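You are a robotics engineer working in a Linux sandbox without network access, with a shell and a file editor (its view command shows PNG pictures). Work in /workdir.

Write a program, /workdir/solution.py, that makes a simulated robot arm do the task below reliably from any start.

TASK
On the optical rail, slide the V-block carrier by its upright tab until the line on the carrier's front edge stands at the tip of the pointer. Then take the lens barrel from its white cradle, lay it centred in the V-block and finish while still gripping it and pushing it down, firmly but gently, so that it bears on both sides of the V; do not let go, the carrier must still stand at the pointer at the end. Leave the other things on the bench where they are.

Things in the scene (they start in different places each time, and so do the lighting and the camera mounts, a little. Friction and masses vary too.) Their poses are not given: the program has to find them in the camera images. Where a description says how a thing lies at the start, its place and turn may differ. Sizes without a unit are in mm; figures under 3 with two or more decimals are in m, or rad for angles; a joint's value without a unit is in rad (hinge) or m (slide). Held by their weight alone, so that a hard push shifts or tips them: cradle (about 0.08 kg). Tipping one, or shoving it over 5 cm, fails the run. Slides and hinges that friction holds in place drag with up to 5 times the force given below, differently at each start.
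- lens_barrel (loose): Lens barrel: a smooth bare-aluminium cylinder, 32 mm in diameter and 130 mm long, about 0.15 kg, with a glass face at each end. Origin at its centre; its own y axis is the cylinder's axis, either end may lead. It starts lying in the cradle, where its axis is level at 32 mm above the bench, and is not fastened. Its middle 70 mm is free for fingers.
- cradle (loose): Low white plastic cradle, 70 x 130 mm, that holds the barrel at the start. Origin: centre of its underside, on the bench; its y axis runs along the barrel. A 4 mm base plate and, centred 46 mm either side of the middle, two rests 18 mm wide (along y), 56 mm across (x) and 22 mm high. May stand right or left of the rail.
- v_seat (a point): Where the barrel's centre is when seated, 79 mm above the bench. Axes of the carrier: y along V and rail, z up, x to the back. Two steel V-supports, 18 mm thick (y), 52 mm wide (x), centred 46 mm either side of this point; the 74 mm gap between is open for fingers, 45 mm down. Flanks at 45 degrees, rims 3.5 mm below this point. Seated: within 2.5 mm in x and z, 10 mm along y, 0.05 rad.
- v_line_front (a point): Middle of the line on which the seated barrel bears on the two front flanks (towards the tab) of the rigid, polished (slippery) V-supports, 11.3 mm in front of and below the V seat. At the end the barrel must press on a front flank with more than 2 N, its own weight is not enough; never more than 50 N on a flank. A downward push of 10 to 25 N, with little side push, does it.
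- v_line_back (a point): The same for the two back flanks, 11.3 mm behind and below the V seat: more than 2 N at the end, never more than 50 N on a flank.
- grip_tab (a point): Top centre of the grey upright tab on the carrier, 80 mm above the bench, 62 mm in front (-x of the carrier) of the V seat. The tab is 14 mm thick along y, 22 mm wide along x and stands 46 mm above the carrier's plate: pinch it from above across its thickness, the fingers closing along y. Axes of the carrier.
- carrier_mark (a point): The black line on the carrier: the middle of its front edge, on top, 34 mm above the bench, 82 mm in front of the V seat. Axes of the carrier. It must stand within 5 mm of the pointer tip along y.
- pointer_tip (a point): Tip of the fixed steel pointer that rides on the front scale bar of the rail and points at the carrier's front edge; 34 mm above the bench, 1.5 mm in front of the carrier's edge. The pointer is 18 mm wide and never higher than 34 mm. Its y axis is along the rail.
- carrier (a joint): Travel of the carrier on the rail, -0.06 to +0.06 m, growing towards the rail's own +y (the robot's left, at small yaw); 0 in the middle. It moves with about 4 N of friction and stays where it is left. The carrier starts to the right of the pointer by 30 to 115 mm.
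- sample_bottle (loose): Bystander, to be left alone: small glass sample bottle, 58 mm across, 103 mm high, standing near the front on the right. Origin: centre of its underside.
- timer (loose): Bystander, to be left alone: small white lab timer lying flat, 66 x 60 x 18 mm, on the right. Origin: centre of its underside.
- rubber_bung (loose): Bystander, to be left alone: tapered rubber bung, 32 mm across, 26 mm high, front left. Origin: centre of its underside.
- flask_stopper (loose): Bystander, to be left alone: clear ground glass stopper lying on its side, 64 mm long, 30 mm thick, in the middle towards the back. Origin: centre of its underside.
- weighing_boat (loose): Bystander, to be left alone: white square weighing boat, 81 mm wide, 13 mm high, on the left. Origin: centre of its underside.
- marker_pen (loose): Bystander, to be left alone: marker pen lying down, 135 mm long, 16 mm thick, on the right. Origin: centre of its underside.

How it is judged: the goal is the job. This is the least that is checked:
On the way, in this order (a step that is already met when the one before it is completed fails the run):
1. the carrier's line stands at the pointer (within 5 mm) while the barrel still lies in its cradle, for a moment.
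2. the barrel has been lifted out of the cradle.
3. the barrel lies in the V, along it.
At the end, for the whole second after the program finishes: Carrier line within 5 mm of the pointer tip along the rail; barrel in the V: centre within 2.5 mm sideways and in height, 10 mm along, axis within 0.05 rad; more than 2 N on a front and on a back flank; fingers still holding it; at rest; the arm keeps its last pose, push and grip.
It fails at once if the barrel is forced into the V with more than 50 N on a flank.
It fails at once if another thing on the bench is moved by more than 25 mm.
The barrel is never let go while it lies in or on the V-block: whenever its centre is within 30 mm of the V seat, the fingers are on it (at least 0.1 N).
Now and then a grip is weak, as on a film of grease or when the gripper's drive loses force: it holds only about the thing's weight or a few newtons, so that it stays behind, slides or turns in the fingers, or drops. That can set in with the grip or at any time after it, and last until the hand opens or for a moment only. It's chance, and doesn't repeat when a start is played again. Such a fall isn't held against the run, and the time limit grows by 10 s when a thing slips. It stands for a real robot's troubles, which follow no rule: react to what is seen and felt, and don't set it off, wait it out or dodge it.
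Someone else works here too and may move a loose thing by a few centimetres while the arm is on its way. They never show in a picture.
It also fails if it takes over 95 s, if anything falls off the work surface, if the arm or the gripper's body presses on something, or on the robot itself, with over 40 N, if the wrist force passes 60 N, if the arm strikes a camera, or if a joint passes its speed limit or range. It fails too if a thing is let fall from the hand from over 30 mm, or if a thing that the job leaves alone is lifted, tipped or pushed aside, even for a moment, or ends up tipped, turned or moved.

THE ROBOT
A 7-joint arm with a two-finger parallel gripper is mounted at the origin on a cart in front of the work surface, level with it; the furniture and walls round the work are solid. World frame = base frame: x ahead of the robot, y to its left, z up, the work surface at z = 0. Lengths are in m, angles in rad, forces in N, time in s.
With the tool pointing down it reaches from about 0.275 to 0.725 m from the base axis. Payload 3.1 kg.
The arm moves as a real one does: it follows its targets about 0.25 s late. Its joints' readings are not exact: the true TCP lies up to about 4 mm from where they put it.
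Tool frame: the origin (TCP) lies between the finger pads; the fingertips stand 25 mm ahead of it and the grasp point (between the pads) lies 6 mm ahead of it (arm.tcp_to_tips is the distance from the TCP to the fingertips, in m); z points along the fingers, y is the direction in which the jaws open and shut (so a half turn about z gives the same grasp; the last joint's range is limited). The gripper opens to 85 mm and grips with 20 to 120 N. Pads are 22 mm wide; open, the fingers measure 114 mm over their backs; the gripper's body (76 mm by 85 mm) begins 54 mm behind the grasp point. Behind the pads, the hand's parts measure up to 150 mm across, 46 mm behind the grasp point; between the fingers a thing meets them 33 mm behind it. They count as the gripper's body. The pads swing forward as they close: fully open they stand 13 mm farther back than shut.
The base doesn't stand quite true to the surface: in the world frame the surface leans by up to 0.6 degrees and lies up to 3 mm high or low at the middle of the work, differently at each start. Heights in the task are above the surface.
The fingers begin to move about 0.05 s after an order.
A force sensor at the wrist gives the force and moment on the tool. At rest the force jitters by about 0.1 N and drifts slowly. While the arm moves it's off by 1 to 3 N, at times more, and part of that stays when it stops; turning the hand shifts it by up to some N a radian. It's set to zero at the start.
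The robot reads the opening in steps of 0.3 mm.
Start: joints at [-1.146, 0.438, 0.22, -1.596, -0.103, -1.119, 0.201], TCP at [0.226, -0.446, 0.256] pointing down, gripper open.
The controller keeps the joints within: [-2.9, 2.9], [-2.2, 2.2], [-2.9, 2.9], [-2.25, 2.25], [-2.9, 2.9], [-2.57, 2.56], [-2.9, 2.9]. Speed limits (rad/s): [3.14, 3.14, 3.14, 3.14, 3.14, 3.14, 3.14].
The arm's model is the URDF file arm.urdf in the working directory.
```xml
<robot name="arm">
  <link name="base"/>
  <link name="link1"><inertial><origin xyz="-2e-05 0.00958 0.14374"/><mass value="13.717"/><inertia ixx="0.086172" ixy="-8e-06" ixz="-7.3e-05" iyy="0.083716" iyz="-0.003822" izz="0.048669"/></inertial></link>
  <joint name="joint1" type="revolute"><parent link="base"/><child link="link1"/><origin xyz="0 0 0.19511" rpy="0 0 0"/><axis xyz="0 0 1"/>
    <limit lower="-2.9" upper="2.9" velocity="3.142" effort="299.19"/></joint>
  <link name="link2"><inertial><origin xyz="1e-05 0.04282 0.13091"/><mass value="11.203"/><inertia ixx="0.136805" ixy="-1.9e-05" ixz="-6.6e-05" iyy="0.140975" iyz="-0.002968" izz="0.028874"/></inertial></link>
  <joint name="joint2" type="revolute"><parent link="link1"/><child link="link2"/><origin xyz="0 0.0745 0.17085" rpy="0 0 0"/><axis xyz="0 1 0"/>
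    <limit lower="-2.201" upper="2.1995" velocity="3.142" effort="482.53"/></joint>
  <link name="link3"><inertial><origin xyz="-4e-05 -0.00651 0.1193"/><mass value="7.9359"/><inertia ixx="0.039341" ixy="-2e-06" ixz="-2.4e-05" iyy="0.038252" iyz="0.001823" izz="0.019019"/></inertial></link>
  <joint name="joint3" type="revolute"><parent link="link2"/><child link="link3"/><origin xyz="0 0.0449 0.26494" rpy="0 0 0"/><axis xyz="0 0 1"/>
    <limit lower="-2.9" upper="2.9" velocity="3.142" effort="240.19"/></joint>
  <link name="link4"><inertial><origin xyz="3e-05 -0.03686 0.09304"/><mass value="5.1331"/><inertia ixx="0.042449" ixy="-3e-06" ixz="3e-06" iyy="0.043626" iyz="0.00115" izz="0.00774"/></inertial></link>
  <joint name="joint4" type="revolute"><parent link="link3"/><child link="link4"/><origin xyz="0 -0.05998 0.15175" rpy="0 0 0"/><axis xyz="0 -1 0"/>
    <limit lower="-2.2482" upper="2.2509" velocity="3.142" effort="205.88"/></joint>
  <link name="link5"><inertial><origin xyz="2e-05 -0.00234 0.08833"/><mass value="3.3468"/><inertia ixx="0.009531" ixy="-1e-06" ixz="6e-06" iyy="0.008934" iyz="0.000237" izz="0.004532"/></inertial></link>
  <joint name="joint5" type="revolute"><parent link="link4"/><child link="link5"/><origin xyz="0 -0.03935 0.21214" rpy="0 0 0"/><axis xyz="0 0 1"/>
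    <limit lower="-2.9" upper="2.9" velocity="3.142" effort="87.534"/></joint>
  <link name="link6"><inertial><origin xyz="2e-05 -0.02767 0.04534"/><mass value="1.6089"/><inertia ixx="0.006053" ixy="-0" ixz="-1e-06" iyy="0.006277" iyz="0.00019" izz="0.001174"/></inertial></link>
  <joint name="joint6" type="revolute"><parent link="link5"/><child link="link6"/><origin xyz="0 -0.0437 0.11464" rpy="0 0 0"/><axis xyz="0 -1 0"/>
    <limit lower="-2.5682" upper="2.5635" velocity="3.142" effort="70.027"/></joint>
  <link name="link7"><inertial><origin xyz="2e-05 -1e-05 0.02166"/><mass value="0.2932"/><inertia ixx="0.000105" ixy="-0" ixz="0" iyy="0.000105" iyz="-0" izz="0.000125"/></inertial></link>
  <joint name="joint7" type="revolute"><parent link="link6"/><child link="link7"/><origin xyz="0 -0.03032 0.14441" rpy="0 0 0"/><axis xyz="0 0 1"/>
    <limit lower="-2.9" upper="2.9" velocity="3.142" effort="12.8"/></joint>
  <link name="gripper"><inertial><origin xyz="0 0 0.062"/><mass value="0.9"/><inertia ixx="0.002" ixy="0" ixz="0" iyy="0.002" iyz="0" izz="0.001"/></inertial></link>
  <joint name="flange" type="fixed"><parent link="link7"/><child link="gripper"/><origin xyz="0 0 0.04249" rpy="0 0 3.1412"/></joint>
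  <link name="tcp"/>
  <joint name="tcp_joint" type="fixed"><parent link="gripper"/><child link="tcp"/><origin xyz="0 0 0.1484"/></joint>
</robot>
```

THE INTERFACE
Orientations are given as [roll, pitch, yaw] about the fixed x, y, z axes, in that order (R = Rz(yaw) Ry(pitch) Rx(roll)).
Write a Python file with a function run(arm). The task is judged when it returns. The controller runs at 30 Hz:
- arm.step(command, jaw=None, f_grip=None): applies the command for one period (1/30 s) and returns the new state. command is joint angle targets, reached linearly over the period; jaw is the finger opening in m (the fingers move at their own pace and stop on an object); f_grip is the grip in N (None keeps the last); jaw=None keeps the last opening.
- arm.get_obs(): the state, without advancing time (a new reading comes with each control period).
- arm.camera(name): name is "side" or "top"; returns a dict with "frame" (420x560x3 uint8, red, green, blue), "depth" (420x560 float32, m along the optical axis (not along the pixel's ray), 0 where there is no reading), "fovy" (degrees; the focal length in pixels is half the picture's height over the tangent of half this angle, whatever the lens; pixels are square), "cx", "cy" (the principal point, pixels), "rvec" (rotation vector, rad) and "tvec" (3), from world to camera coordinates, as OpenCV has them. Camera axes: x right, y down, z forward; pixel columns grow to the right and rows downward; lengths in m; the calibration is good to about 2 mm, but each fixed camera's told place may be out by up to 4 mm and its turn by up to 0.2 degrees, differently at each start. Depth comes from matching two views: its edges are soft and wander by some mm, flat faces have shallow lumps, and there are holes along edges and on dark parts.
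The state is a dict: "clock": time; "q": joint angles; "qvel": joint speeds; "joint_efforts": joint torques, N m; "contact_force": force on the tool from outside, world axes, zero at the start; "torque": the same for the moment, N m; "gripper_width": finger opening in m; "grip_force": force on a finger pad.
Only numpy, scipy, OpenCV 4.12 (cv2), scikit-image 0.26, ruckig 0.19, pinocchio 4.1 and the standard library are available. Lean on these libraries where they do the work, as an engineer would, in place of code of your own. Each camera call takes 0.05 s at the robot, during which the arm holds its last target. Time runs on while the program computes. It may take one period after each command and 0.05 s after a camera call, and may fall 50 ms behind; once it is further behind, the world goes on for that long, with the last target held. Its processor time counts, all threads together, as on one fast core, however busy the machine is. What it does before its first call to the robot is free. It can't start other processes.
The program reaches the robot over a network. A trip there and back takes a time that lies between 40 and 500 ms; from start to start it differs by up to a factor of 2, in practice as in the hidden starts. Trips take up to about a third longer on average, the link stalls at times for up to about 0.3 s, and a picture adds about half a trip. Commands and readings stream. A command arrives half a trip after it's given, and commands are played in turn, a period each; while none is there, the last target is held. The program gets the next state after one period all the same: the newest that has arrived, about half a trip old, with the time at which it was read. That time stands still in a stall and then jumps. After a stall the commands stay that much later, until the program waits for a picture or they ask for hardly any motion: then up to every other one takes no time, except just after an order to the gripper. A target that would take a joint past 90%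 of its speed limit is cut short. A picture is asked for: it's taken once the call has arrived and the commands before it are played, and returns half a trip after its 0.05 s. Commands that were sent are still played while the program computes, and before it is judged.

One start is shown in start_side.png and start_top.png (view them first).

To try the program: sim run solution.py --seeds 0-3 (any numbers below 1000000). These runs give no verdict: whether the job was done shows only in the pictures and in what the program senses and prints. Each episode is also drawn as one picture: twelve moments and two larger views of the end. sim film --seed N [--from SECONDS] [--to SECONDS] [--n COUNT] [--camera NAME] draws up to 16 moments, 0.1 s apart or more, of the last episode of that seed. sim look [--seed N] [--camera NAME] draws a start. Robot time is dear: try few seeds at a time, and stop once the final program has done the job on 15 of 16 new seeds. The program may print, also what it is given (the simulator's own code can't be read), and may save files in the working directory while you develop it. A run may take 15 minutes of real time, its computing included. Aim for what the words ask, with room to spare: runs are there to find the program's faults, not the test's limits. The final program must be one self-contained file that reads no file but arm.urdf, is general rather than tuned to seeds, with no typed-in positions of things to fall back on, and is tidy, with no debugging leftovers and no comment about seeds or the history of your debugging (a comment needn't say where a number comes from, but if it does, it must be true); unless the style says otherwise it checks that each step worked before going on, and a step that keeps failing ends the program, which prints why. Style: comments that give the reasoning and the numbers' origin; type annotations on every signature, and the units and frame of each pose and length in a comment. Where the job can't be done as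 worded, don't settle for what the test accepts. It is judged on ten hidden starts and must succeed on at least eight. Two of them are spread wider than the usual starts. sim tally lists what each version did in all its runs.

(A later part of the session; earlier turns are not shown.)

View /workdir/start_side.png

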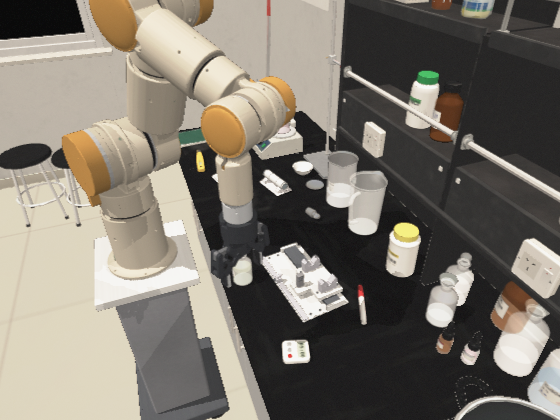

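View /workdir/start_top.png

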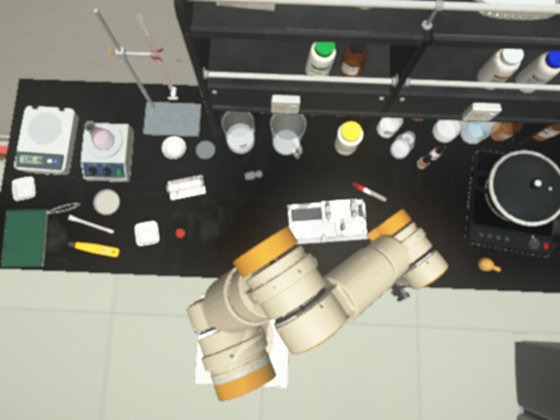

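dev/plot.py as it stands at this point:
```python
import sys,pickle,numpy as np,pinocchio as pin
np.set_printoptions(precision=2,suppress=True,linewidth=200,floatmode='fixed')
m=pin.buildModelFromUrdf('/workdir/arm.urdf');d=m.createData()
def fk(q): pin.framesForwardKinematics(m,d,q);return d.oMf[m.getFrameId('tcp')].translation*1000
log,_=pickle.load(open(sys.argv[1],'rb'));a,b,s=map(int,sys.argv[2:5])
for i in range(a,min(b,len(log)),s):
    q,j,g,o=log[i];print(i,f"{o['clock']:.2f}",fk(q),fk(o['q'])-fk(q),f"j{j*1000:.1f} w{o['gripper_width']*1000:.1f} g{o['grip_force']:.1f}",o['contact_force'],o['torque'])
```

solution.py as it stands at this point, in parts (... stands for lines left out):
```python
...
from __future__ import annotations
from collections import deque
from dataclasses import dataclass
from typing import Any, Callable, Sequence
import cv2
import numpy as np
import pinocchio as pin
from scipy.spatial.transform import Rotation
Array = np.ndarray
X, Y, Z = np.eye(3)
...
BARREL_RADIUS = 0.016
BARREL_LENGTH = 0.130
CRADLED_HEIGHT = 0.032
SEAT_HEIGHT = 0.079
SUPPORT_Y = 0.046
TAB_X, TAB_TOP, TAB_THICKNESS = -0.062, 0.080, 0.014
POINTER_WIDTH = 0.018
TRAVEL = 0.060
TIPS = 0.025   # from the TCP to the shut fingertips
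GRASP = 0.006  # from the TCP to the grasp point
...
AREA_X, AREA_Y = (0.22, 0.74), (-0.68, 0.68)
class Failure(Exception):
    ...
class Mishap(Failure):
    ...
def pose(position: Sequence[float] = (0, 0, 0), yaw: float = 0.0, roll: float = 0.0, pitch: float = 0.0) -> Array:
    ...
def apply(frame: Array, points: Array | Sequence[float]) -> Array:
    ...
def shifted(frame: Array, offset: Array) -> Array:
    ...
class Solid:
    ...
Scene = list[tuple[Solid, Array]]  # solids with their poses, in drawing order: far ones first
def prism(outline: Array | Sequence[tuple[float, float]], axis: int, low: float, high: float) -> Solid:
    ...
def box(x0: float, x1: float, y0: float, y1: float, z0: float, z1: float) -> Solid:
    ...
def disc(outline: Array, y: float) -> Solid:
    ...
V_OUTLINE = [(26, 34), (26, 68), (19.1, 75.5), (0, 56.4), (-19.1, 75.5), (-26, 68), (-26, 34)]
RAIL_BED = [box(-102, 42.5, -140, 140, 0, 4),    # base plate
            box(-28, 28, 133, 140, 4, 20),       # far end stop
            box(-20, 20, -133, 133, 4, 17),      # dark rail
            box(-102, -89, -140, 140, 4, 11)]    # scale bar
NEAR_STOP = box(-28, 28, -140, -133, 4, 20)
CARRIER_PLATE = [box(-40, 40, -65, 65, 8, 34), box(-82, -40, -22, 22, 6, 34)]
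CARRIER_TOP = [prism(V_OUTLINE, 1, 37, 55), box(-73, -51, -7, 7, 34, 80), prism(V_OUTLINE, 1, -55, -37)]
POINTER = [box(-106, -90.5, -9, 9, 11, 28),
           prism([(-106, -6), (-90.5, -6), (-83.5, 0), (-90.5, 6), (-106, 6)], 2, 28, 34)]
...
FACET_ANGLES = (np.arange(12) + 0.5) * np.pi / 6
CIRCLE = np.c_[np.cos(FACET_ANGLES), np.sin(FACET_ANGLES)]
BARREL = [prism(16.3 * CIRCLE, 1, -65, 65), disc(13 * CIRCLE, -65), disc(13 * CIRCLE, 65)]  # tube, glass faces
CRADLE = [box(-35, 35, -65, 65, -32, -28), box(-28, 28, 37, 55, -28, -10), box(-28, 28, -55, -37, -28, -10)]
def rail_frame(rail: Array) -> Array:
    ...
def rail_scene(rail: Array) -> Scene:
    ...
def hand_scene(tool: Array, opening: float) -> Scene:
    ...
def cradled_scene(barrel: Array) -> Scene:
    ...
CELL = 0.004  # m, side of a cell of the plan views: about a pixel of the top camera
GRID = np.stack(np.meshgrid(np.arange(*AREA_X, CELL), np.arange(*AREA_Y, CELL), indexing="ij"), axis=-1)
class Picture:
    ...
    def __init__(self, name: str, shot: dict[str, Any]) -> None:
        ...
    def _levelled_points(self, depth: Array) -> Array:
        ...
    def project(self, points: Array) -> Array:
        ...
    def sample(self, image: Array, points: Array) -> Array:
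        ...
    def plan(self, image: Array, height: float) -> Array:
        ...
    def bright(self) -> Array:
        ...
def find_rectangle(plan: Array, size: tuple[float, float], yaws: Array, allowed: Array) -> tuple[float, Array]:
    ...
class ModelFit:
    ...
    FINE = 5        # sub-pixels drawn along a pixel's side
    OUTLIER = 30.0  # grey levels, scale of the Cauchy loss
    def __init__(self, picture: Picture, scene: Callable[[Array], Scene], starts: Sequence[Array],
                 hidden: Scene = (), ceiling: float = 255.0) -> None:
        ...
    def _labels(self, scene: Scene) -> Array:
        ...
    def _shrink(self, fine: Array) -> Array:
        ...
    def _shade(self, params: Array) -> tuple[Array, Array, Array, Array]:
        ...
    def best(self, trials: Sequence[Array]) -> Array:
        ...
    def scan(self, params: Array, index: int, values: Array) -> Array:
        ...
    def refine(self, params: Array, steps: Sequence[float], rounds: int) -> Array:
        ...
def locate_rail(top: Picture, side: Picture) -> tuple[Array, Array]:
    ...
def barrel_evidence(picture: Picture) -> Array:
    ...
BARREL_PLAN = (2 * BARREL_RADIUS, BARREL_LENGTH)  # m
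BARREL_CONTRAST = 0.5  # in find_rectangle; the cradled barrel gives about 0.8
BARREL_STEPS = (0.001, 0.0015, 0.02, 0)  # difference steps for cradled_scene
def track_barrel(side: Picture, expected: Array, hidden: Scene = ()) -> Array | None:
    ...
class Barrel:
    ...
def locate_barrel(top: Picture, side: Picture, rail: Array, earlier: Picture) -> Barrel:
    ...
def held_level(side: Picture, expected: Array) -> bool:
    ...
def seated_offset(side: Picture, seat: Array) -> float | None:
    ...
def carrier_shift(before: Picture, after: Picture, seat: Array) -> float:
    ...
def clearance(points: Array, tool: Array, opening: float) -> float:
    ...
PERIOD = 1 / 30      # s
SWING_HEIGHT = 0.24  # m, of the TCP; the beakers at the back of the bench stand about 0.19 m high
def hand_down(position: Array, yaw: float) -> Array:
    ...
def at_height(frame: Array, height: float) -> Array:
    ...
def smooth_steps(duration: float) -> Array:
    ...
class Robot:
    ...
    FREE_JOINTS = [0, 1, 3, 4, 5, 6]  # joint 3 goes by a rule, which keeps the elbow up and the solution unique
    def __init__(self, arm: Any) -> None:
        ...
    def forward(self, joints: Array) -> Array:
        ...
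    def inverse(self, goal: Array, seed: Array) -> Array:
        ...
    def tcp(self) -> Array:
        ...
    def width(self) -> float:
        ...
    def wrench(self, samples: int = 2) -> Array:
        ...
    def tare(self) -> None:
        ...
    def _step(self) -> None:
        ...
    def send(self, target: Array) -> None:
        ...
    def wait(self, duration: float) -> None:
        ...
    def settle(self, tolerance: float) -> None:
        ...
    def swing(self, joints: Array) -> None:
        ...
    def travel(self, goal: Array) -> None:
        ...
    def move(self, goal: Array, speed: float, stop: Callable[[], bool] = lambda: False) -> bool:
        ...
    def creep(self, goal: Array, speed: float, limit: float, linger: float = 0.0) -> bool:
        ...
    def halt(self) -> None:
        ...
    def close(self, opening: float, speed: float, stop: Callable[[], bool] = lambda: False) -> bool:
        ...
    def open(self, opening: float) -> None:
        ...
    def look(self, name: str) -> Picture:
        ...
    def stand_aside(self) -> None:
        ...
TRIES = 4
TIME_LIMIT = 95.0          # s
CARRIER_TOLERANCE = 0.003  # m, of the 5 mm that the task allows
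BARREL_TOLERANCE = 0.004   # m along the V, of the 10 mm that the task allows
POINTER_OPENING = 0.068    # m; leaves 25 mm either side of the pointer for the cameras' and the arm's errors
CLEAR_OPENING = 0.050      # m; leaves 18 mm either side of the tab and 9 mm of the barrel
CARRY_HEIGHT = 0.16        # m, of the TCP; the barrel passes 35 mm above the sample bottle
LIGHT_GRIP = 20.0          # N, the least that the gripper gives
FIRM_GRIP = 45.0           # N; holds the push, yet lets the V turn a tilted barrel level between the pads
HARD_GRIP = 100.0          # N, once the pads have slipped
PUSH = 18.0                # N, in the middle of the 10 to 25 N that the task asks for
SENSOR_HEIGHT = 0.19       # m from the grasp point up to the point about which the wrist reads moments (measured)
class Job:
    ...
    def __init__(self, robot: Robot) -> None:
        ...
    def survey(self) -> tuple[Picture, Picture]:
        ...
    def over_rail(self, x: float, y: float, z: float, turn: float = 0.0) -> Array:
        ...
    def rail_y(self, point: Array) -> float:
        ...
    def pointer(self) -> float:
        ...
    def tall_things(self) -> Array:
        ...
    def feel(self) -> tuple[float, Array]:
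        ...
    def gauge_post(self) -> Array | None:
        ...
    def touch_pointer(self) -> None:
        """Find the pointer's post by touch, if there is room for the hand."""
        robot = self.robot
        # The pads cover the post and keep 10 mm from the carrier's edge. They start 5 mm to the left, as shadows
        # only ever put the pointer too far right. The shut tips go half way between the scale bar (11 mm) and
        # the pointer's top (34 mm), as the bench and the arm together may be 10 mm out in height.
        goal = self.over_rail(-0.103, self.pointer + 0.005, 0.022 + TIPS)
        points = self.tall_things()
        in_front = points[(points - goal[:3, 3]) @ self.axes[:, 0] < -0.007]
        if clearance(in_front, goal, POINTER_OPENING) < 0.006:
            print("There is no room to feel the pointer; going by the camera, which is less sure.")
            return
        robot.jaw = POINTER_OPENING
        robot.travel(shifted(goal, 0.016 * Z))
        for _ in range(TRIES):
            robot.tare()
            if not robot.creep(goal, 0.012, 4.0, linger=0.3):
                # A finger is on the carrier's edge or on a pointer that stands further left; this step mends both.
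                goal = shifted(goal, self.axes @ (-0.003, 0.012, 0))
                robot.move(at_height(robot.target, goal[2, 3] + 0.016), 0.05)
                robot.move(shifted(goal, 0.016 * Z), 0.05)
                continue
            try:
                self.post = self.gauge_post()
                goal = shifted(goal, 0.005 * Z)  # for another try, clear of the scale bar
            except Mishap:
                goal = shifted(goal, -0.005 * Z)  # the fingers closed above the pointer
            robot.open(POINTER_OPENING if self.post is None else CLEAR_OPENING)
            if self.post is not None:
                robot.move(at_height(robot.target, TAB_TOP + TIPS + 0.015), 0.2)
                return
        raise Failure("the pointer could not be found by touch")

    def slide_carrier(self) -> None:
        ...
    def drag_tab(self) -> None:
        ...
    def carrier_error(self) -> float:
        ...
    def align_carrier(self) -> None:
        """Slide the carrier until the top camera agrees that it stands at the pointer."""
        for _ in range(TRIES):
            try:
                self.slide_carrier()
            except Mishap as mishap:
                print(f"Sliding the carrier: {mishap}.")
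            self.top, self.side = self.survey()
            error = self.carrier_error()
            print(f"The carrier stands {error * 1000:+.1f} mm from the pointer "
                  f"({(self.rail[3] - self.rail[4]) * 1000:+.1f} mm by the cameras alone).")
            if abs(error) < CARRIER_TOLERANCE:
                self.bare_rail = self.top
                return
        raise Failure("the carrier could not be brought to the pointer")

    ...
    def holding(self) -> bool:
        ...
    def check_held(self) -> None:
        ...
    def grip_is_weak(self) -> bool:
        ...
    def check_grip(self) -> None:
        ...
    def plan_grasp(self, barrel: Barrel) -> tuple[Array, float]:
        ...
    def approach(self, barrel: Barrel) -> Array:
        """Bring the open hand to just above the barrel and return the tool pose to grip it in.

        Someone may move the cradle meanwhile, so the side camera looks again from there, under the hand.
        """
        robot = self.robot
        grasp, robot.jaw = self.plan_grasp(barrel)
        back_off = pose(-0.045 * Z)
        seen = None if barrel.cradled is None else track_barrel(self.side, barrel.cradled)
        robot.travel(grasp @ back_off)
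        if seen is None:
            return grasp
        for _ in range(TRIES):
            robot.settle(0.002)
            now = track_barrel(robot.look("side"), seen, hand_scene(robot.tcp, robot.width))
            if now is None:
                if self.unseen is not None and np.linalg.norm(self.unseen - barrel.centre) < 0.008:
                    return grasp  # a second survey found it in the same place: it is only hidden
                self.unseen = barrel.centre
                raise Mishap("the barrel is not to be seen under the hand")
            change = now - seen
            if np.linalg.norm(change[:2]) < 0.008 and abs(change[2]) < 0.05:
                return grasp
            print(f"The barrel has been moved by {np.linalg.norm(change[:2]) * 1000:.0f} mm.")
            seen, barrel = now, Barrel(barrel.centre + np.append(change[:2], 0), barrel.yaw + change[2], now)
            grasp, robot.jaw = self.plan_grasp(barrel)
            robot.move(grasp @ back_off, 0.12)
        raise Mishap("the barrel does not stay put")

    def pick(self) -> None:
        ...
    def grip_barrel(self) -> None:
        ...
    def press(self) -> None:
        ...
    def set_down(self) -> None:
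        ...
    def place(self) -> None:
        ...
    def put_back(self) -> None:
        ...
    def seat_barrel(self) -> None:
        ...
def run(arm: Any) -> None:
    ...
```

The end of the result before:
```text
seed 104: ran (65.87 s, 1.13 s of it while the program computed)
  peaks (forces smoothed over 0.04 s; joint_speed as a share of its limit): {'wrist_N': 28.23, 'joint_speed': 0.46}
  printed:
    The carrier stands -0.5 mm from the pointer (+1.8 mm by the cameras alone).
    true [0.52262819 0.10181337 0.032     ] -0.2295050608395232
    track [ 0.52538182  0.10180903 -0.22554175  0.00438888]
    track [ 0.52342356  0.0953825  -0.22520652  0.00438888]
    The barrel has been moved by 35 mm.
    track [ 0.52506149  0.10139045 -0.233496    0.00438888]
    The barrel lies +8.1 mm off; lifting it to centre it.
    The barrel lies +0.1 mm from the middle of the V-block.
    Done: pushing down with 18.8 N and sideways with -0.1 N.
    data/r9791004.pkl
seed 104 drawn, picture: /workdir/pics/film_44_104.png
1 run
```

```bash
cd /workdir; python - <<'E'
import pickle
log,pics=pickle.load(open('data/r9791004.pkl','rb'))
print([(n,i,round(log[i-1][3]['clock'],1)) for n,i,c in pics],len(log))
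E
python dev/plot.py data/r9791004.pkl 1250 2000 12 | cut -c1-140
```

```text
[('top', 32, 1.0), ('side', 32, 1.0), ('top', 766, 26.4), ('side', 766, 26.4), ('side', 883, 31.1), ('side', 916, 32.5), ('side', 1139, 40.2), ('side', 1650, 57.4), ('side', 1833, 63.7)] 1851
1250 44.10 [ 496.84 -193.93   93.80] [ 0.68 -0.25  4.36] j0.0 w30.6 g48.8 [-0.91  1.50  1.42] [ 0.09 -0.31 -0.11]
1262 44.50 [ 497.92 -194.24   97.36] [ 0.18 -0.09 -1.41] j0.0 w30.6 g49.1 [1.59 0.84 3.96] [ 0.14 -0.91 -0.27]
1274 44.90 [ 498.69 -194.36   96.50] [-0.75  0.10 -0.30] j0.0 w30.6 g49.2 [3.70 0.74 2.76] [ 0.05 -1.34 -0.37]
1286 45.30 [ 499.37 -194.42   95.59] [-1.18  0.06  0.42] j0.0 w30.6 g49.1 [1.50 2.59 3.23] [ 0.44 -0.85 -0.26]
1298 45.70 [ 499.78 -194.43   94.73] [-0.83 -0.38  0.57] j0.0 w30.6 g49.1 [-0.28  1.80  3.67] [ 0.32 -0.55 -0.17]
1310 46.10 [ 500.13 -194.45   93.89] [-0.80 -0.51  0.75] j0.0 w30.6 g49.2 [0.63 1.19 4.63] [ 0.22 -0.67 -0.21]
1322 46.50 [ 500.60 -194.53   93.09] [-0.86  0.08  0.75] j0.0 w30.6 g49.2 [ 1.72 -0.94  4.24] [-0.20 -0.91 -0.26]
1334 46.90 [ 501.10 -194.65   92.31] [-0.61  0.42  0.56] j0.0 w30.6 g49.3 [0.73 0.73 4.18] [ 0.12 -0.68 -0.23]
1346 47.30 [ 501.51 -194.70   91.50] [-0.43  0.33  0.55] j0.0 w30.6 g49.3 [0.10 1.39 3.82] [ 0.28 -0.62 -0.21]
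1358 47.70 [ 501.89 -194.73   90.67] [-0.21  0.12  0.68] j0.0 w30.6 g49.3 [0.48 1.99 4.36] [ 0.40 -0.68 -0.23]
1370 48.10 [ 502.33 -194.74   89.85] [-0.40 -0.17  0.73] j0.0 w30.6 g49.3 [0.42 0.61 4.44] [ 0.13 -0.66 -0.20]
1382 48.51 [ 502.67 -194.83   89.07] [-0.61 -0.23  0.63] j0.0 w30.6 g49.3 [-0.87 -0.42  4.96] [-0.11 -0.40 -0.14]
1394 48.91 [ 502.89 -194.93   88.30] [-0.67 -0.23  0.58] j0.0 w30.6 g49.3 [-2.33 -0.55  4.87] [-0.14 -0.14 -0.06]
1406 49.30 [ 502.88 -195.00   87.53] [-0.52 -0.26  0.61] j0.0 w30.6 g49.3 [-3.47 -0.40  5.29] [-0.10  0.09 -0.01]
1418 49.70 [ 502.87 -195.07   86.78] [-0.34 -0.25  0.64] j0.0 w30.6 g49.3 [-3.85 -0.44  5.23] [-0.08  0.21  0.01]
1430 50.11 [ 502.86 -195.15   86.04] [-0.20 -0.26  0.76] j0.0 w30.6 g49.5 [-4.90 -0.29  6.80] [-0.02  0.37  0.06]
1442 50.50 [ 502.85 -195.19   85.64] [-0.14 -0.24  1.24] j0.0 w29.5 g98.6 [-7.10  2.32 16.96] [0.47 0.82 0.06]
1454 50.90 [ 502.76 -195.17   85.65] [-0.03 -0.26  1.23] j0.0 w29.5 g98.6 [-7.80  2.64 17.64] [0.57 0.97 0.07]
1466 51.30 [ 502.16 -195.06   85.70] [ 0.56 -0.37  1.18] j0.0 w29.5 g98.6 [-7.74  2.52 17.72] [0.56 0.99 0.11]
1478 51.70 [ 501.49 -194.93   85.80] [ 1.25 -0.50  1.06] j0.0 w29.5 g98.7 [-9.28  3.30 19.99] [0.69 1.32 0.11]
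1490 52.10 [ 500.79 -194.79   86.05] [ 1.93 -0.64  0.77] j0.0 w29.5 g99.2 [-9.80  3.38 23.62] [0.75 1.43 0.09]
1502 52.49 [ 500.80 -194.76   86.83] [ 1.91 -0.67 -0.04] j0.0 w29.5 g99.7 [-9.14  3.08 27.76] [0.66 1.28 0.10]
1514 52.90 [ 500.80 -194.74   87.58] [ 1.91 -0.69 -0.79] j0.0 w29.5 g99.7 [-9.05  3.19 27.73] [0.67 1.28 0.11]
1526 53.30 [ 500.81 -194.70   88.58] [ 1.90 -0.73 -1.79] j0.0 w29.5 g99.7 [-8.92  2.94 27.75] [0.67 1.29 0.10]
1538 53.70 [ 500.81 -194.68   89.51] [ 1.89 -0.74 -2.65] j0.0 w29.5 g98.8 [-8.08  1.67 19.30] [0.41 1.07 0.09]
1550 54.10 [ 500.68 -194.67   89.47] [ 2.01 -0.74 -2.56] j0.0 w29.5 g98.1 [-7.09  0.53 12.61] [0.20 0.92 0.09]
1562 54.49 [ 500.20 -194.65   89.17] [ 2.50 -0.75 -2.24] j0.0 w29.5 g97.9 [-7.07  0.42 10.92] [0.14 0.88 0.09]
1574 54.89 [ 499.98 -194.70   88.77] [ 2.68 -0.69 -1.83] j0.0 w29.5 g97.9 [-3.97 -1.07 10.17] [-0.13  0.29  0.06]
1586 55.31 [ 499.96 -194.80   88.36] [ 2.68 -0.58 -1.43] j0.0 w29.5 g98.0 [-3.26 -1.56 10.76] [-0.22  0.08  0.06]
1598 55.71 [ 499.94 -194.91   87.98] [ 2.69 -0.47 -1.05] j0.0 w29.5 g98.0 [-3.14 -1.64 11.10] [-0.23  0.04  0.07]
1610 56.10 [ 499.93 -195.03   87.61] [ 2.71 -0.35 -0.68] j0.0 w29.5 g98.0 [-2.85 -1.50 10.97] [-0.25  0.00  0.05]
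1622 56.50 [ 499.91 -195.14   87.28] [ 2.74 -0.24 -0.37] j0.0 w29.5 g98.2 [-3.52 -1.26 12.70] [-0.19  0.15  0.07]
1634 56.90 [ 499.90 -195.22   87.08] [ 2.76 -0.16 -0.17] j0.0 w29.5 g98.3 [-4.25 -1.05 13.63] [-0.12  0.37  0.06]
1646 57.30 [ 499.90 -195.22   87.08] [ 2.76 -0.16 -0.17] j0.0 w29.5 g98.3 [-4.52 -1.29 13.80] [-0.12  0.36  0.07]
1658 57.89 [ 499.90 -195.22   89.86] [ 2.76 -0.16 -2.95] j0.0 w29.5 g98.3 [-4.23 -1.15 13.63] [-0.13  0.36  0.07]
1670 58.29 [ 499.90 -195.22   93.91] [ 2.77  0.28 -5.86] j0.0 w29.5 g98.6 [-1.47  0.69 -0.14] [-0.05 -0.24 -0.09]
1682 58.70 [ 499.84 -195.61   93.91] [ 0.90  1.39 -0.45] j0.0 w29.5 g98.7 [-2.43  1.68 -1.37] [-0.00  0.02 -0.02]
1694 59.09 [ 498.69 -203.19   93.91] [ 0.24  6.21 -0.11] j0.0 w29.5 g98.7 [-2.46  1.83 -1.59] [-0.01  0.02 -0.02]
1706 59.49 [ 498.68 -203.21   93.91] [0.01 0.11 1.15] j0.0 w29.5 g98.7 [-2.52  1.47 -1.44] [-0.00  0.03 -0.02]
1718 59.88 [ 498.68 -203.21   93.91] [ 0.15 -0.18  0.68] j0.0 w29.5 g98.7 [-2.89  1.57 -1.25] [-0.01  0.05 -0.03]
1730 60.30 [ 498.68 -203.21   92.51] [-0.15 -0.11  1.39] j0.0 w29.5 g98.7 [-2.73  1.55 -1.40] [ 0.01  0.01 -0.02]
1742 60.69 [ 498.68 -203.21   90.12] [-0.78  0.44  2.09] j0.0 w29.5 g98.7 [-2.25  1.76 -1.57] [-0.01  0.01 -0.02]
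1754 61.09 [ 498.68 -203.21   87.73] [1.17 0.04 2.49] j0.0 w29.5 g98.7 [-2.80  1.49 -1.08] [-0.01  0.02 -0.02]
1766 61.49 [ 500.17 -203.39   88.72] [ 0.08 -0.04 -0.58] j0.0 w29.5 g99.3 [0.75 0.58 4.97] [ 0.10 -0.67 -0.20]
1778 61.89 [ 500.67 -203.48   87.97] [-0.41  0.04  0.12] j0.0 w29.5 g99.5 [1.59 1.22 6.52] [ 0.28 -0.87 -0.19]
1790 62.28 [ 501.24 -203.55   87.34] [-0.45 -0.05  0.19] j0.0 w29.5 g99.5 [2.00 1.18 7.09] [ 0.22 -0.90 -0.20]
1802 62.69 [ 501.81 -203.63   86.78] [-0.58 -0.12  0.28] j0.0 w29.5 g99.9 [ 1.07  1.78 10.87] [ 0.40 -0.66 -0.03]
1814 63.09 [ 501.92 -203.61   86.53] [-0.51 -0.24  0.35] j0.0 w29.5 g100.4 [-2.13  3.22 15.19] [ 0.65 -0.17 -0.16]
1826 63.49 [ 501.92 -203.61   86.53] [-0.50 -0.29  0.33] j0.0 w29.5 g100.7 [-2.71  3.81 17.25] [ 0.81 -0.02 -0.14]
1838 64.08 [ 501.92 -203.61   86.53] [-0.50 -0.29  0.33] j0.0 w29.5 g100.7 [-2.79  3.90 17.58] [ 0.79 -0.03 -0.14]
1850 64.47 [ 501.92 -203.61   86.53] [-0.50 -0.30  0.33] j0.0 w29.5 g100.7 [-2.60  3.78 17.61] [ 0.77 -0.03 -0.14]
```

```bash
cd /workdir/dev; python - <<'E'
def rep(a,b):
    global s
    assert s.count(a)==1,a
    s=s.replace(a,b)
s=open('p3_task.py').read()
rep('''        for _ in range(TRIES):
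            robot.settle(0.002)
            now = track''','''        for look in range(TRIES):
            robot.settle(0.002)
            now = track''')
rep('''            if np.linalg.norm(change[:2]) < 0.008 and abs(change[2]) < 0.05:
                return grasp
            print(f"The barrel has been moved by {np.linalg.norm(change[:2]) * 1000:.0f} mm.")
            seen, barrel = now, Barrel(barrel.centre + np.append(change[:2], 0), barrel.yaw + change[2], now)
            grasp, robot.jaw = self.plan_grasp(barrel)
            robot.move(grasp @ back_off, 0.12)
''','''            still = np.linalg.norm(change[:2]) < 0.008 and abs(change[2]) < 0.05
            if still and look == 0:
                return grasp  # the survey, with nothing in the way, is the better measure
            seen, barrel = now, Barrel(barrel.centre + np.append(change[:2], 0), barrel.yaw + change[2], now)
            grasp, robot.jaw = self.plan_grasp(barrel)
            robot.move(grasp @ back_off, 0.12)
            if still:
                return grasp
            print(f"The barrel has been moved by {np.linalg.norm(change[:2]) * 1000:.0f} mm.")
''')
open('p3_task.py','w').write(s)
E
cat p1_vision.py p2_robot.py p3_task.py > sol.py; cp sol.py ../solution.py; awk 'length>120' sol.py; cd ..; sim run solution.py --seeds 200-203
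```

```text
seed 200: ran (50.1 s, 0.92 s of it while the program computed)
  peaks (forces smoothed over 0.04 s; joint_speed as a share of its limit): {'wrist_N': 19.1, 'joint_speed': 0.46}
  printed:
    The carrier stands -0.5 mm from the pointer (+0.6 mm by the cameras alone).
    The barrel lies +2.0 mm from the middle of the V-block.
    Done: pushing down with 20.7 N and sideways with +0.7 N.
seed 201: ran (52.6 s, 0.95 s of it while the program computed)
  peaks (forces smoothed over 0.04 s; joint_speed as a share of its limit): {'wrist_N': 18.78, 'joint_speed': 0.47}
  printed:
    The carrier stands +0.7 mm from the pointer (+0.8 mm by the cameras alone).
    The barrel lies +2.0 mm from the middle of the V-block.
    Done: pushing down with 19.1 N and sideways with -3.6 N.
seed 202: ran (49.3 s, 1.09 s of it while the program computed)
  peaks (forces smoothed over 0.04 s; joint_speed as a share of its limit): {'wrist_N': 15.16, 'joint_speed': 0.46}
  printed:
    The carrier stands -0.3 mm from the pointer (+2.8 mm by the cameras alone).
    The barrel lies -1.7 mm from the middle of the V-block.
    Done: pushing down with 15.1 N and sideways with -3.1 N.
seed 203: ran (61.98 s, 1.12 s of it while the program computed)
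  peaks (forces smoothed over 0.04 s; joint_speed as a share of its limit): {'wrist_N': 16.51, 'joint_speed': 0.46}
  printed:
    The carrier stands +3.2 mm from the pointer (+3.1 mm by the cameras alone).
    The carrier stands -0.1 mm from the pointer (+3.1 mm by the cameras alone).
    The barrel lies +0.7 mm from the middle of the V-block.
    Done: pushing down with 15.7 N and sideways with -3.8 N.
seed 200 drawn, picture: /workdir/pics/film_48_200.png
seed 201 drawn, picture: /workdir/pics/film_48_201.png
seed 202 drawn, picture: /workdir/pics/film_48_202.png
seed 203 drawn, picture: /workdir/pics/film_48_203.png
4 run
```

```bash
cd /workdir; sim run solution.py --seeds 204-209
```

```text
seed 204: ran (31.26 s, 0.51 s of it while the program computed)
  peaks (forces smoothed over 0.04 s; joint_speed as a share of its limit): {'wrist_N': 18.48, 'joint_speed': 0.46}
  printed:
    Stopped: the pointer could not be found by touch.
seed 205: ran (30.98 s, 0.57 s of it while the program computed)
  peaks (forces smoothed over 0.04 s; joint_speed as a share of its limit): {'wrist_N': 10.78, 'joint_speed': 0.44}
  printed:
    Stopped: the pointer could not be found by touch.
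seed 206: ran (49.38 s, 0.93 s of it while the program computed)
  peaks (forces smoothed over 0.04 s; joint_speed as a share of its limit): {'wrist_N': 17.81, 'joint_speed': 0.46}
  printed:
    The carrier stands -0.6 mm from the pointer (+2.5 mm by the cameras alone).
    The barrel lies +4.0 mm from the middle of the V-block.
    Done: pushing down with 19.1 N and sideways with +0.6 N.
seed 207: ran (51.04 s, 0.98 s of it while the program computed)
  peaks (forces smoothed over 0.04 s; joint_speed as a share of its limit): {'wrist_N': 19.53, 'joint_speed': 0.46}
  printed:
    The carrier stands -0.9 mm from the pointer (+2.5 mm by the cameras alone).
    The barrel lies +0.4 mm from the middle of the V-block.
    Done: pushing down with 19.7 N and sideways with +1.8 N.
seed 208: ran (58.25 s, 0.96 s of it while the program computed)
  peaks (forces smoothed over 0.04 s; joint_speed as a share of its limit): {'wrist_N': 21.48, 'joint_speed': 0.46}
  printed:
    The carrier stands -1.5 mm from the pointer (-0.1 mm by the cameras alone).
    The barrel lies +2.4 mm from the middle of the V-block.
    Done: pushing down with 15.7 N and sideways with -2.9 N.
seed 209: ran (56.09 s, 1.07 s of it while the program computed)
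  peaks (forces smoothed over 0.04 s; joint_speed as a share of its limit): {'wrist_N': 24.53, 'joint_speed': 0.66}
  printed:
    The carrier stands -0.3 mm from the pointer (-1.6 mm by the cameras alone).
    The barrel lies -1.9 mm from the middle of the V-block.
    Done: pushing down with 15.7 N and sideways with -3.6 N.
seed 204 drawn, picture: /workdir/pics/film_54_204.png
seed 205 drawn, picture: /workdir/pics/film_54_205.png
seed 206 drawn, picture: /workdir/pics/film_54_206.png
seed 207 drawn, picture: /workdir/pics/film_54_207.png
seed 208 drawn, picture: /workdir/pics/film_54_208.png
seed 209 drawn, picture: /workdir/pics/film_54_209.png
6 run
```

```bash
cd /workdir/dev; (cat sol.py rec.py; cat <<'E'
_f=Job.feel
def _feel(s):
    r=_f(s); print('feel',len(s.robot.arm.log),r[0],'pad %.1f w %.1f z %.1f'%(s.rail_y(r[1])*1e3,s.robot.width*1e3,r[1][2]*1e3),(s.robot.wrench(1)[:3]@s.axes).round(1),'cam %.1f'%(s.rail[4]*1e3)); return r
Job.feel=_feel
E
) > x.py; cd ..; sim run dev/x.py --seeds 204-205
```

```text
seed 204: ran (31.07 s, 0.53 s of it while the program computed)
  peaks (forces smoothed over 0.04 s; joint_speed as a share of its limit): {'wrist_N': 15.0, 'joint_speed': 0.46}
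  printed:
    feel 566 1.0 pad 109.6 w 51.9 z 37.0 [-0.5  1.9  3.4] cam 78.7
    feel 665 1.0 pad 129.7 w 52.4 z 37.0 [-0.7  1.3  2.8] cam 78.7
    Stopped: the pointer could not be found by touch.
    data/r440438.pkl
seed 205: ran (30.98 s, 0.58 s of it while the program computed)
  peaks (forces smoothed over 0.04 s; joint_speed as a share of its limit): {'wrist_N': 10.78, 'joint_speed': 0.44}
  printed:
    feel 567 1.0 pad -6.0 w 39.4 z 37.0 [-0.8  3.   4.4] cam -31.0
    feel 663 1.0 pad 7.9 w 39.4 z 37.0 [-0.4  3.1  4.6] cam -31.0
    Stopped: the pointer could not be found by touch.
    data/r7732609.pkl
seed 204 drawn, picture: /workdir/pics/film_56_204.png
seed 205 drawn, picture: /workdir/pics/film_56_205.png
2 run
```

```bash
cd /workdir; cat > /tmp/v2.py <<'E'
import sys; sys.path.insert(0,'/workdir/dev')
import pickle
from sol import *
T=[]
for f in sys.argv[1:]:
  log,pics=pickle.load(open(f,'rb'))
  P=[Picture(n,c) for n,i,c in pics]
  rt,rs=locate_rail(P[0],P[1]);print(rt,rs)
  R=[]
  for k,(n,i,c) in enumerate(pics[:2]):
        p=P[k]
        r=rt if n=='top' else rs
        u,v=p.project(apply(rail_frame(r),(-.04,0.0,0.03))).astype(int)
        im=c['frame'][v-40:v+40,u-50:u+50,::-1]
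        im=cv2.resize(im,None,fx=7,fy=7,interpolation=cv2.INTER_CUBIC).copy()
        q=(p.project(apply(rail_frame(r),(-.098,r[4],.034)))-(u-50,v-40)+.5)*7
        cv2.circle(im,tuple(q.astype(int)),3,(0,0,255),-1)
        R.append(im)
  T.append(np.hstack(R))
cv2.imwrite('/tmp/a.png',np.vstack(T))
E
OMP_NUM_THREADS=1 python /tmp/v2.py data/r440438.pkl data/r7732609.pkl
```

View /tmp/a.png

```text
[ 0.51216153 -0.1527074  -0.11738818 -0.05569818  0.07867847] [ 0.50695182 -0.14678026 -0.11610092 -0.05669758  0.07867847]
[ 0.56111582 -0.28528851 -0.12636212 -0.05157953 -0.03097943] [ 0.55876304 -0.28200707 -0.12142423 -0.05259841 -0.03097943]
```

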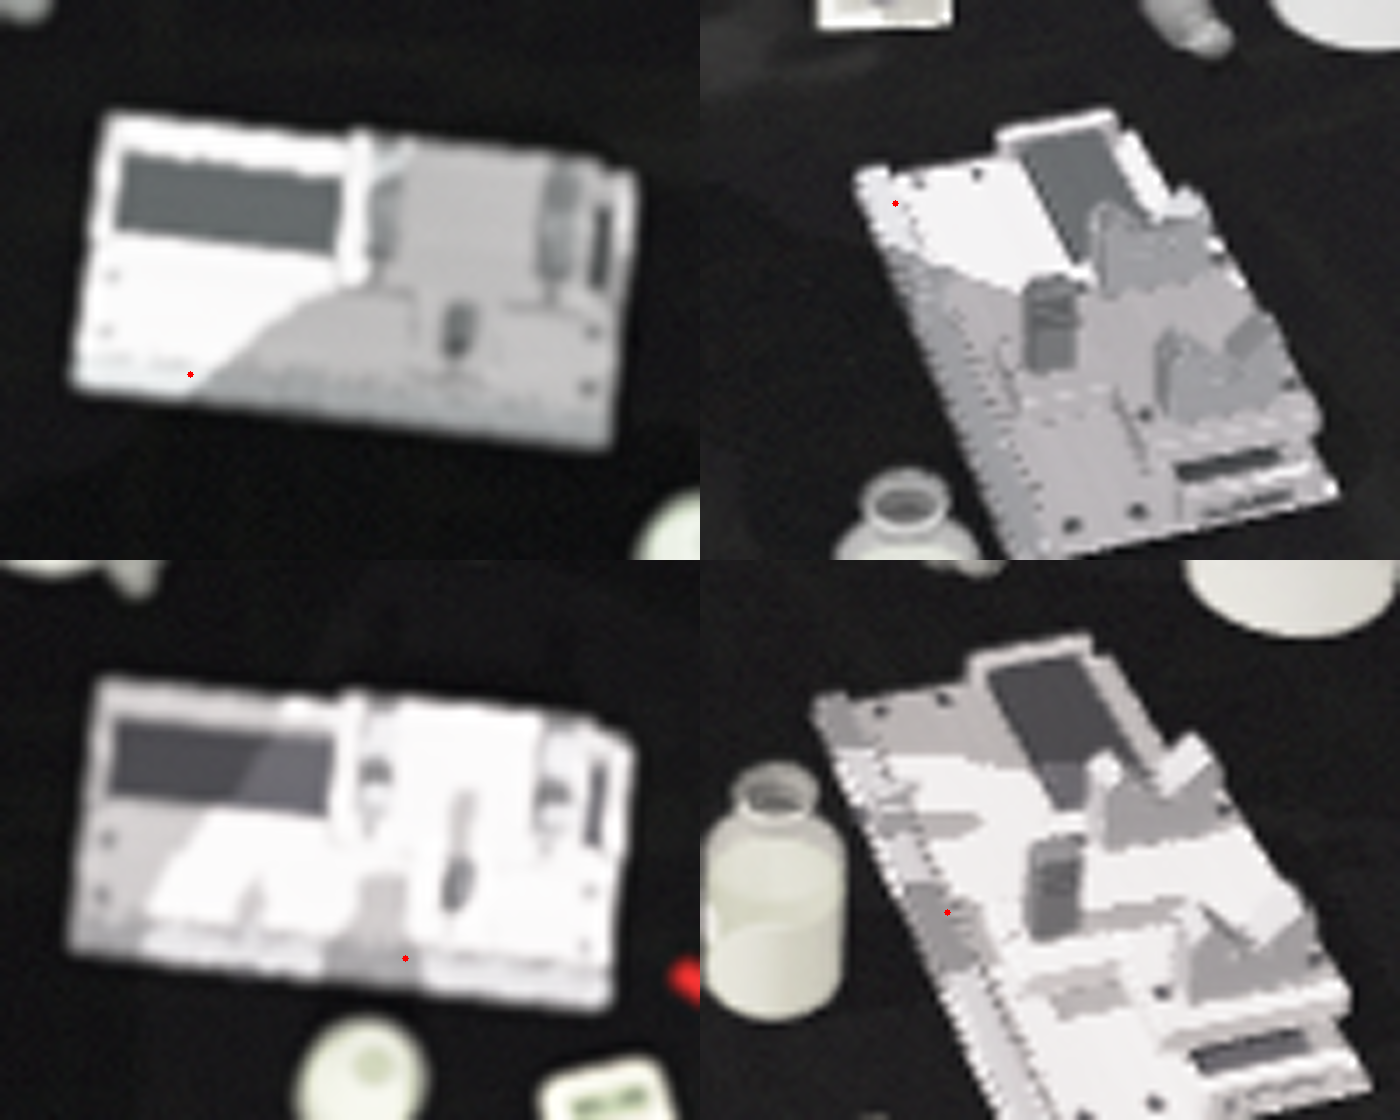

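```bash
cd /workdir; cat > /tmp/e.py <<'E'
import sys; sys.path.insert(0,'/workdir/dev')
import pickle
from sol import *
S=pickle.load(open('/tmp/set.pkl','rb'))
truth={0:.044,1:.042,7:.017,12:-.0007,19:.025}
S=[(f,t,s,rt,rs,truth.get(k,c)) for k,(f,t,s,rt,rs,c) in enumerate(S)]
for f,t in (('data/r440438.pkl',.05),('data/r7732609.pkl',.05)):
    log,pics=pickle.load(open(f,'rb'));P=[Picture(n,c) for n,i,c in pics]
    S.append((f,P[0],P[1],*locate_rail(P[0],P[1]),t))
pickle.dump(S,open('/tmp/set2.pkl','wb'))
rows=[]
for k,(f,top,side,rt,rs,t) in enumerate(S):
    if k in (11,12,13,15,18): continue
    ys=np.arange(-.09,.11,.0005);xs=np.arange(-.075,-.125,-.0007)
    g=np.stack(np.meshgrid(xs,ys,[.028],indexing='ij'),-1)[:,:,0]
    r=[]
    for p,rr in ((top,rt),(side,rs)):
        z=p.sample(p.points[...,2],apply(rail_frame(rr),g))
        im=cv2.applyColorMap((np.clip((np.nan_to_num(z)+.005)/.04,0,1)*255).astype(np.uint8),cv2.COLORMAP_TURBO);im[np.isnan(z)]=0
        u=int((t+.09)/.0005);cv2.line(im,(u,0),(u,12),(255,255,255),2);r.append(im)
    rows.append(np.hstack(r));rows.append(rows[-1][:2]*0+255)
cv2.imwrite('/tmp/a.png',cv2.resize(np.vstack(rows),None,fx=1.2,fy=1.2))
E
OMP_NUM_THREADS=1 python /tmp/e.py
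```

View /tmp/a.png

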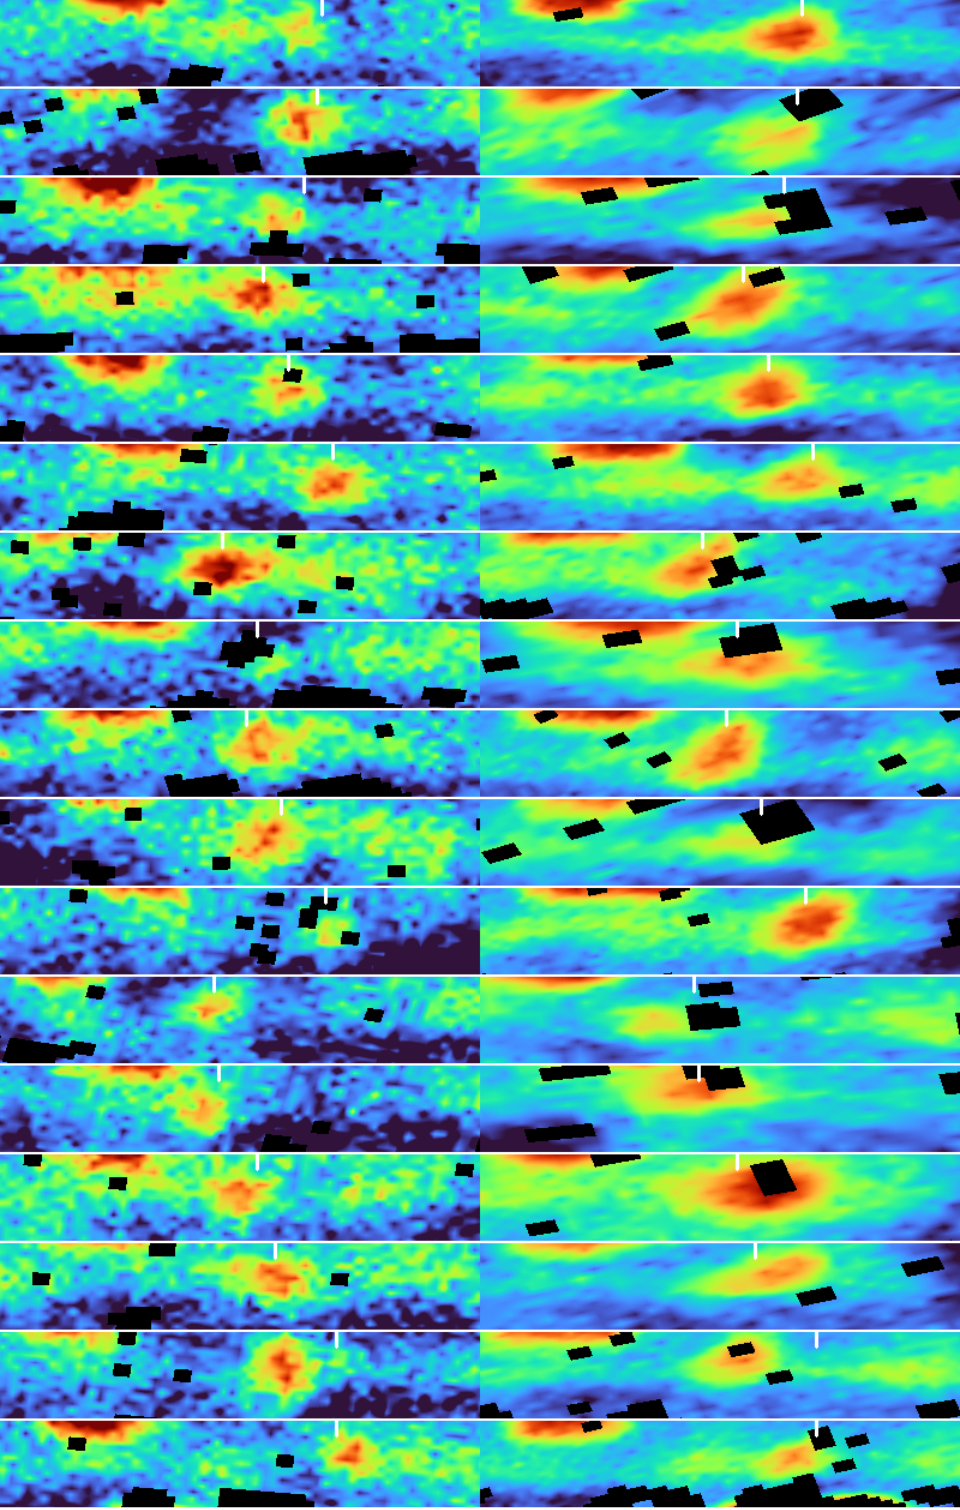

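```bash
cd /workdir; cat > /tmp/f.py <<'E'
import sys; sys.path.insert(0,'/workdir/dev')
import pickle
from sol import *
from scipy.ndimage import gaussian_filter1d as gf
S=pickle.load(open('/tmp/set2.pkl','rb'))
def bump(p,rail,ys):
    grid=np.stack(np.meshgrid(np.linspace(-.103,-.093,4),ys,[.028],indexing='ij'),-1)[:,:,0]
    z=p.sample(p.points[...,2],apply(rail_frame(rail),grid))
    ok=np.isfinite(z)&(z<.05)
    tot,cnt=np.where(ok,z,0).sum(0),ok.sum(0)+1e-3
    m=lambda s: gf(tot,s)/gf(cnt,s)
    return m(7)-m(22)
ys=np.arange(-.12,.1301,.001)
for k,(f,top,side,rt,rs,t) in enumerate(S):
    a,b=bump(top,rt,ys),bump(side,rs,ys)
    ok=(ys>rt[3]+.024)&(ys<.066)
    e=[ys[ok][np.argmax(v[ok])] for v in (a,b,a+b)]
    s=a+b;far=ok&(np.abs(ys-e[2])>.02)
    print(k,'truth %.0f carrier %.0f colour %+.1f'%(t*1e3,rt[3]*1e3,(rt[4]-t)*1e3),((np.array(e)-t)*1e3).round(1),'peak %.1f rival %.1f'%(s[ok].max()*1e3,s[far].max()*1e3))
E
OMP_NUM_THREADS=1 python /tmp/f.py
```

```text
0 truth 44 carrier -44 colour -0.2 [-8. -4. -6.] peak 9.9 rival 0.9
1 truth 42 carrier -46 colour +0.4 [-7. -3. -6.] peak 13.5 rival -0.1
2 truth 37 carrier -44 colour +0.5 [-9.7  1.3 -7.7] peak 10.8 rival -0.6
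3 truth 20 carrier -40 colour +0.2 [-2. -2. -2.] peak 12.5 rival -0.5
4 truth 30 carrier -41 colour -3.1 [-0.1 -1.1 -0.1] peak 13.6 rival -1.4
5 truth 49 carrier -31 colour +1.2 [-0.9 -5.9 -1.9] peak 11.3 rival -1.1
6 truth 3 carrier -54 colour -0.4 [-0.8  0.2 -0.8] peak 16.5 rival -0.1
7 truth 17 carrier -36 colour -1.3 [3. 7. 4.] peak 8.7 rival -0.2
8 truth 13 carrier -43 colour +1.3 [4.5 0.5 2.5] peak 13.7 rival -1.5
9 truth 27 carrier -38 colour -1.0 [-7.4 -3.4 -6.4] peak 10.3 rival 0.6
10 truth 46 carrier -36 colour +0.2 [1.1 1.1 1.1] peak 14.2 rival 1.2
11 truth 17 carrier -36 colour -1.5 [2.9 6.9 3.9] peak 8.7 rival -0.2
12 truth -1 carrier -62 colour -4.6 [ -3.3 -16.3  -3.3] peak 9.5 rival 0.5
13 truth 44 carrier -44 colour -0.3 [-8.2 -4.2 -6.2] peak 9.9 rival 0.9
14 truth -1 carrier -62 colour -4.5 [ -3.3 -16.3  -3.3] peak 9.5 rival 0.5
15 truth 3 carrier -54 colour -0.3 [-0.7  0.3 -0.7] peak 16.5 rival -0.1
16 truth 1 carrier -30 colour -0.5 [-7.4 -6.4 -7.4] peak 10.2 rival -0.2
17 truth 17 carrier -56 colour -1.3 [-7. 12. -4.] peak 9.0 rival 1.5
18 truth 3 carrier -54 colour -0.3 [-0.7  0.3 -0.7] peak 16.5 rival -0.1
19 truth 25 carrier -42 colour -6.9 [0. 4. 1.] peak 10.5 rival 1.1
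20 truth 50 carrier -56 colour +28.7 [-22. -34. -24.] peak 11.1 rival 0.2
21 truth 50 carrier -52 colour -81.0 [  6. -10.   2.] peak 6.0 rival 2.7
```

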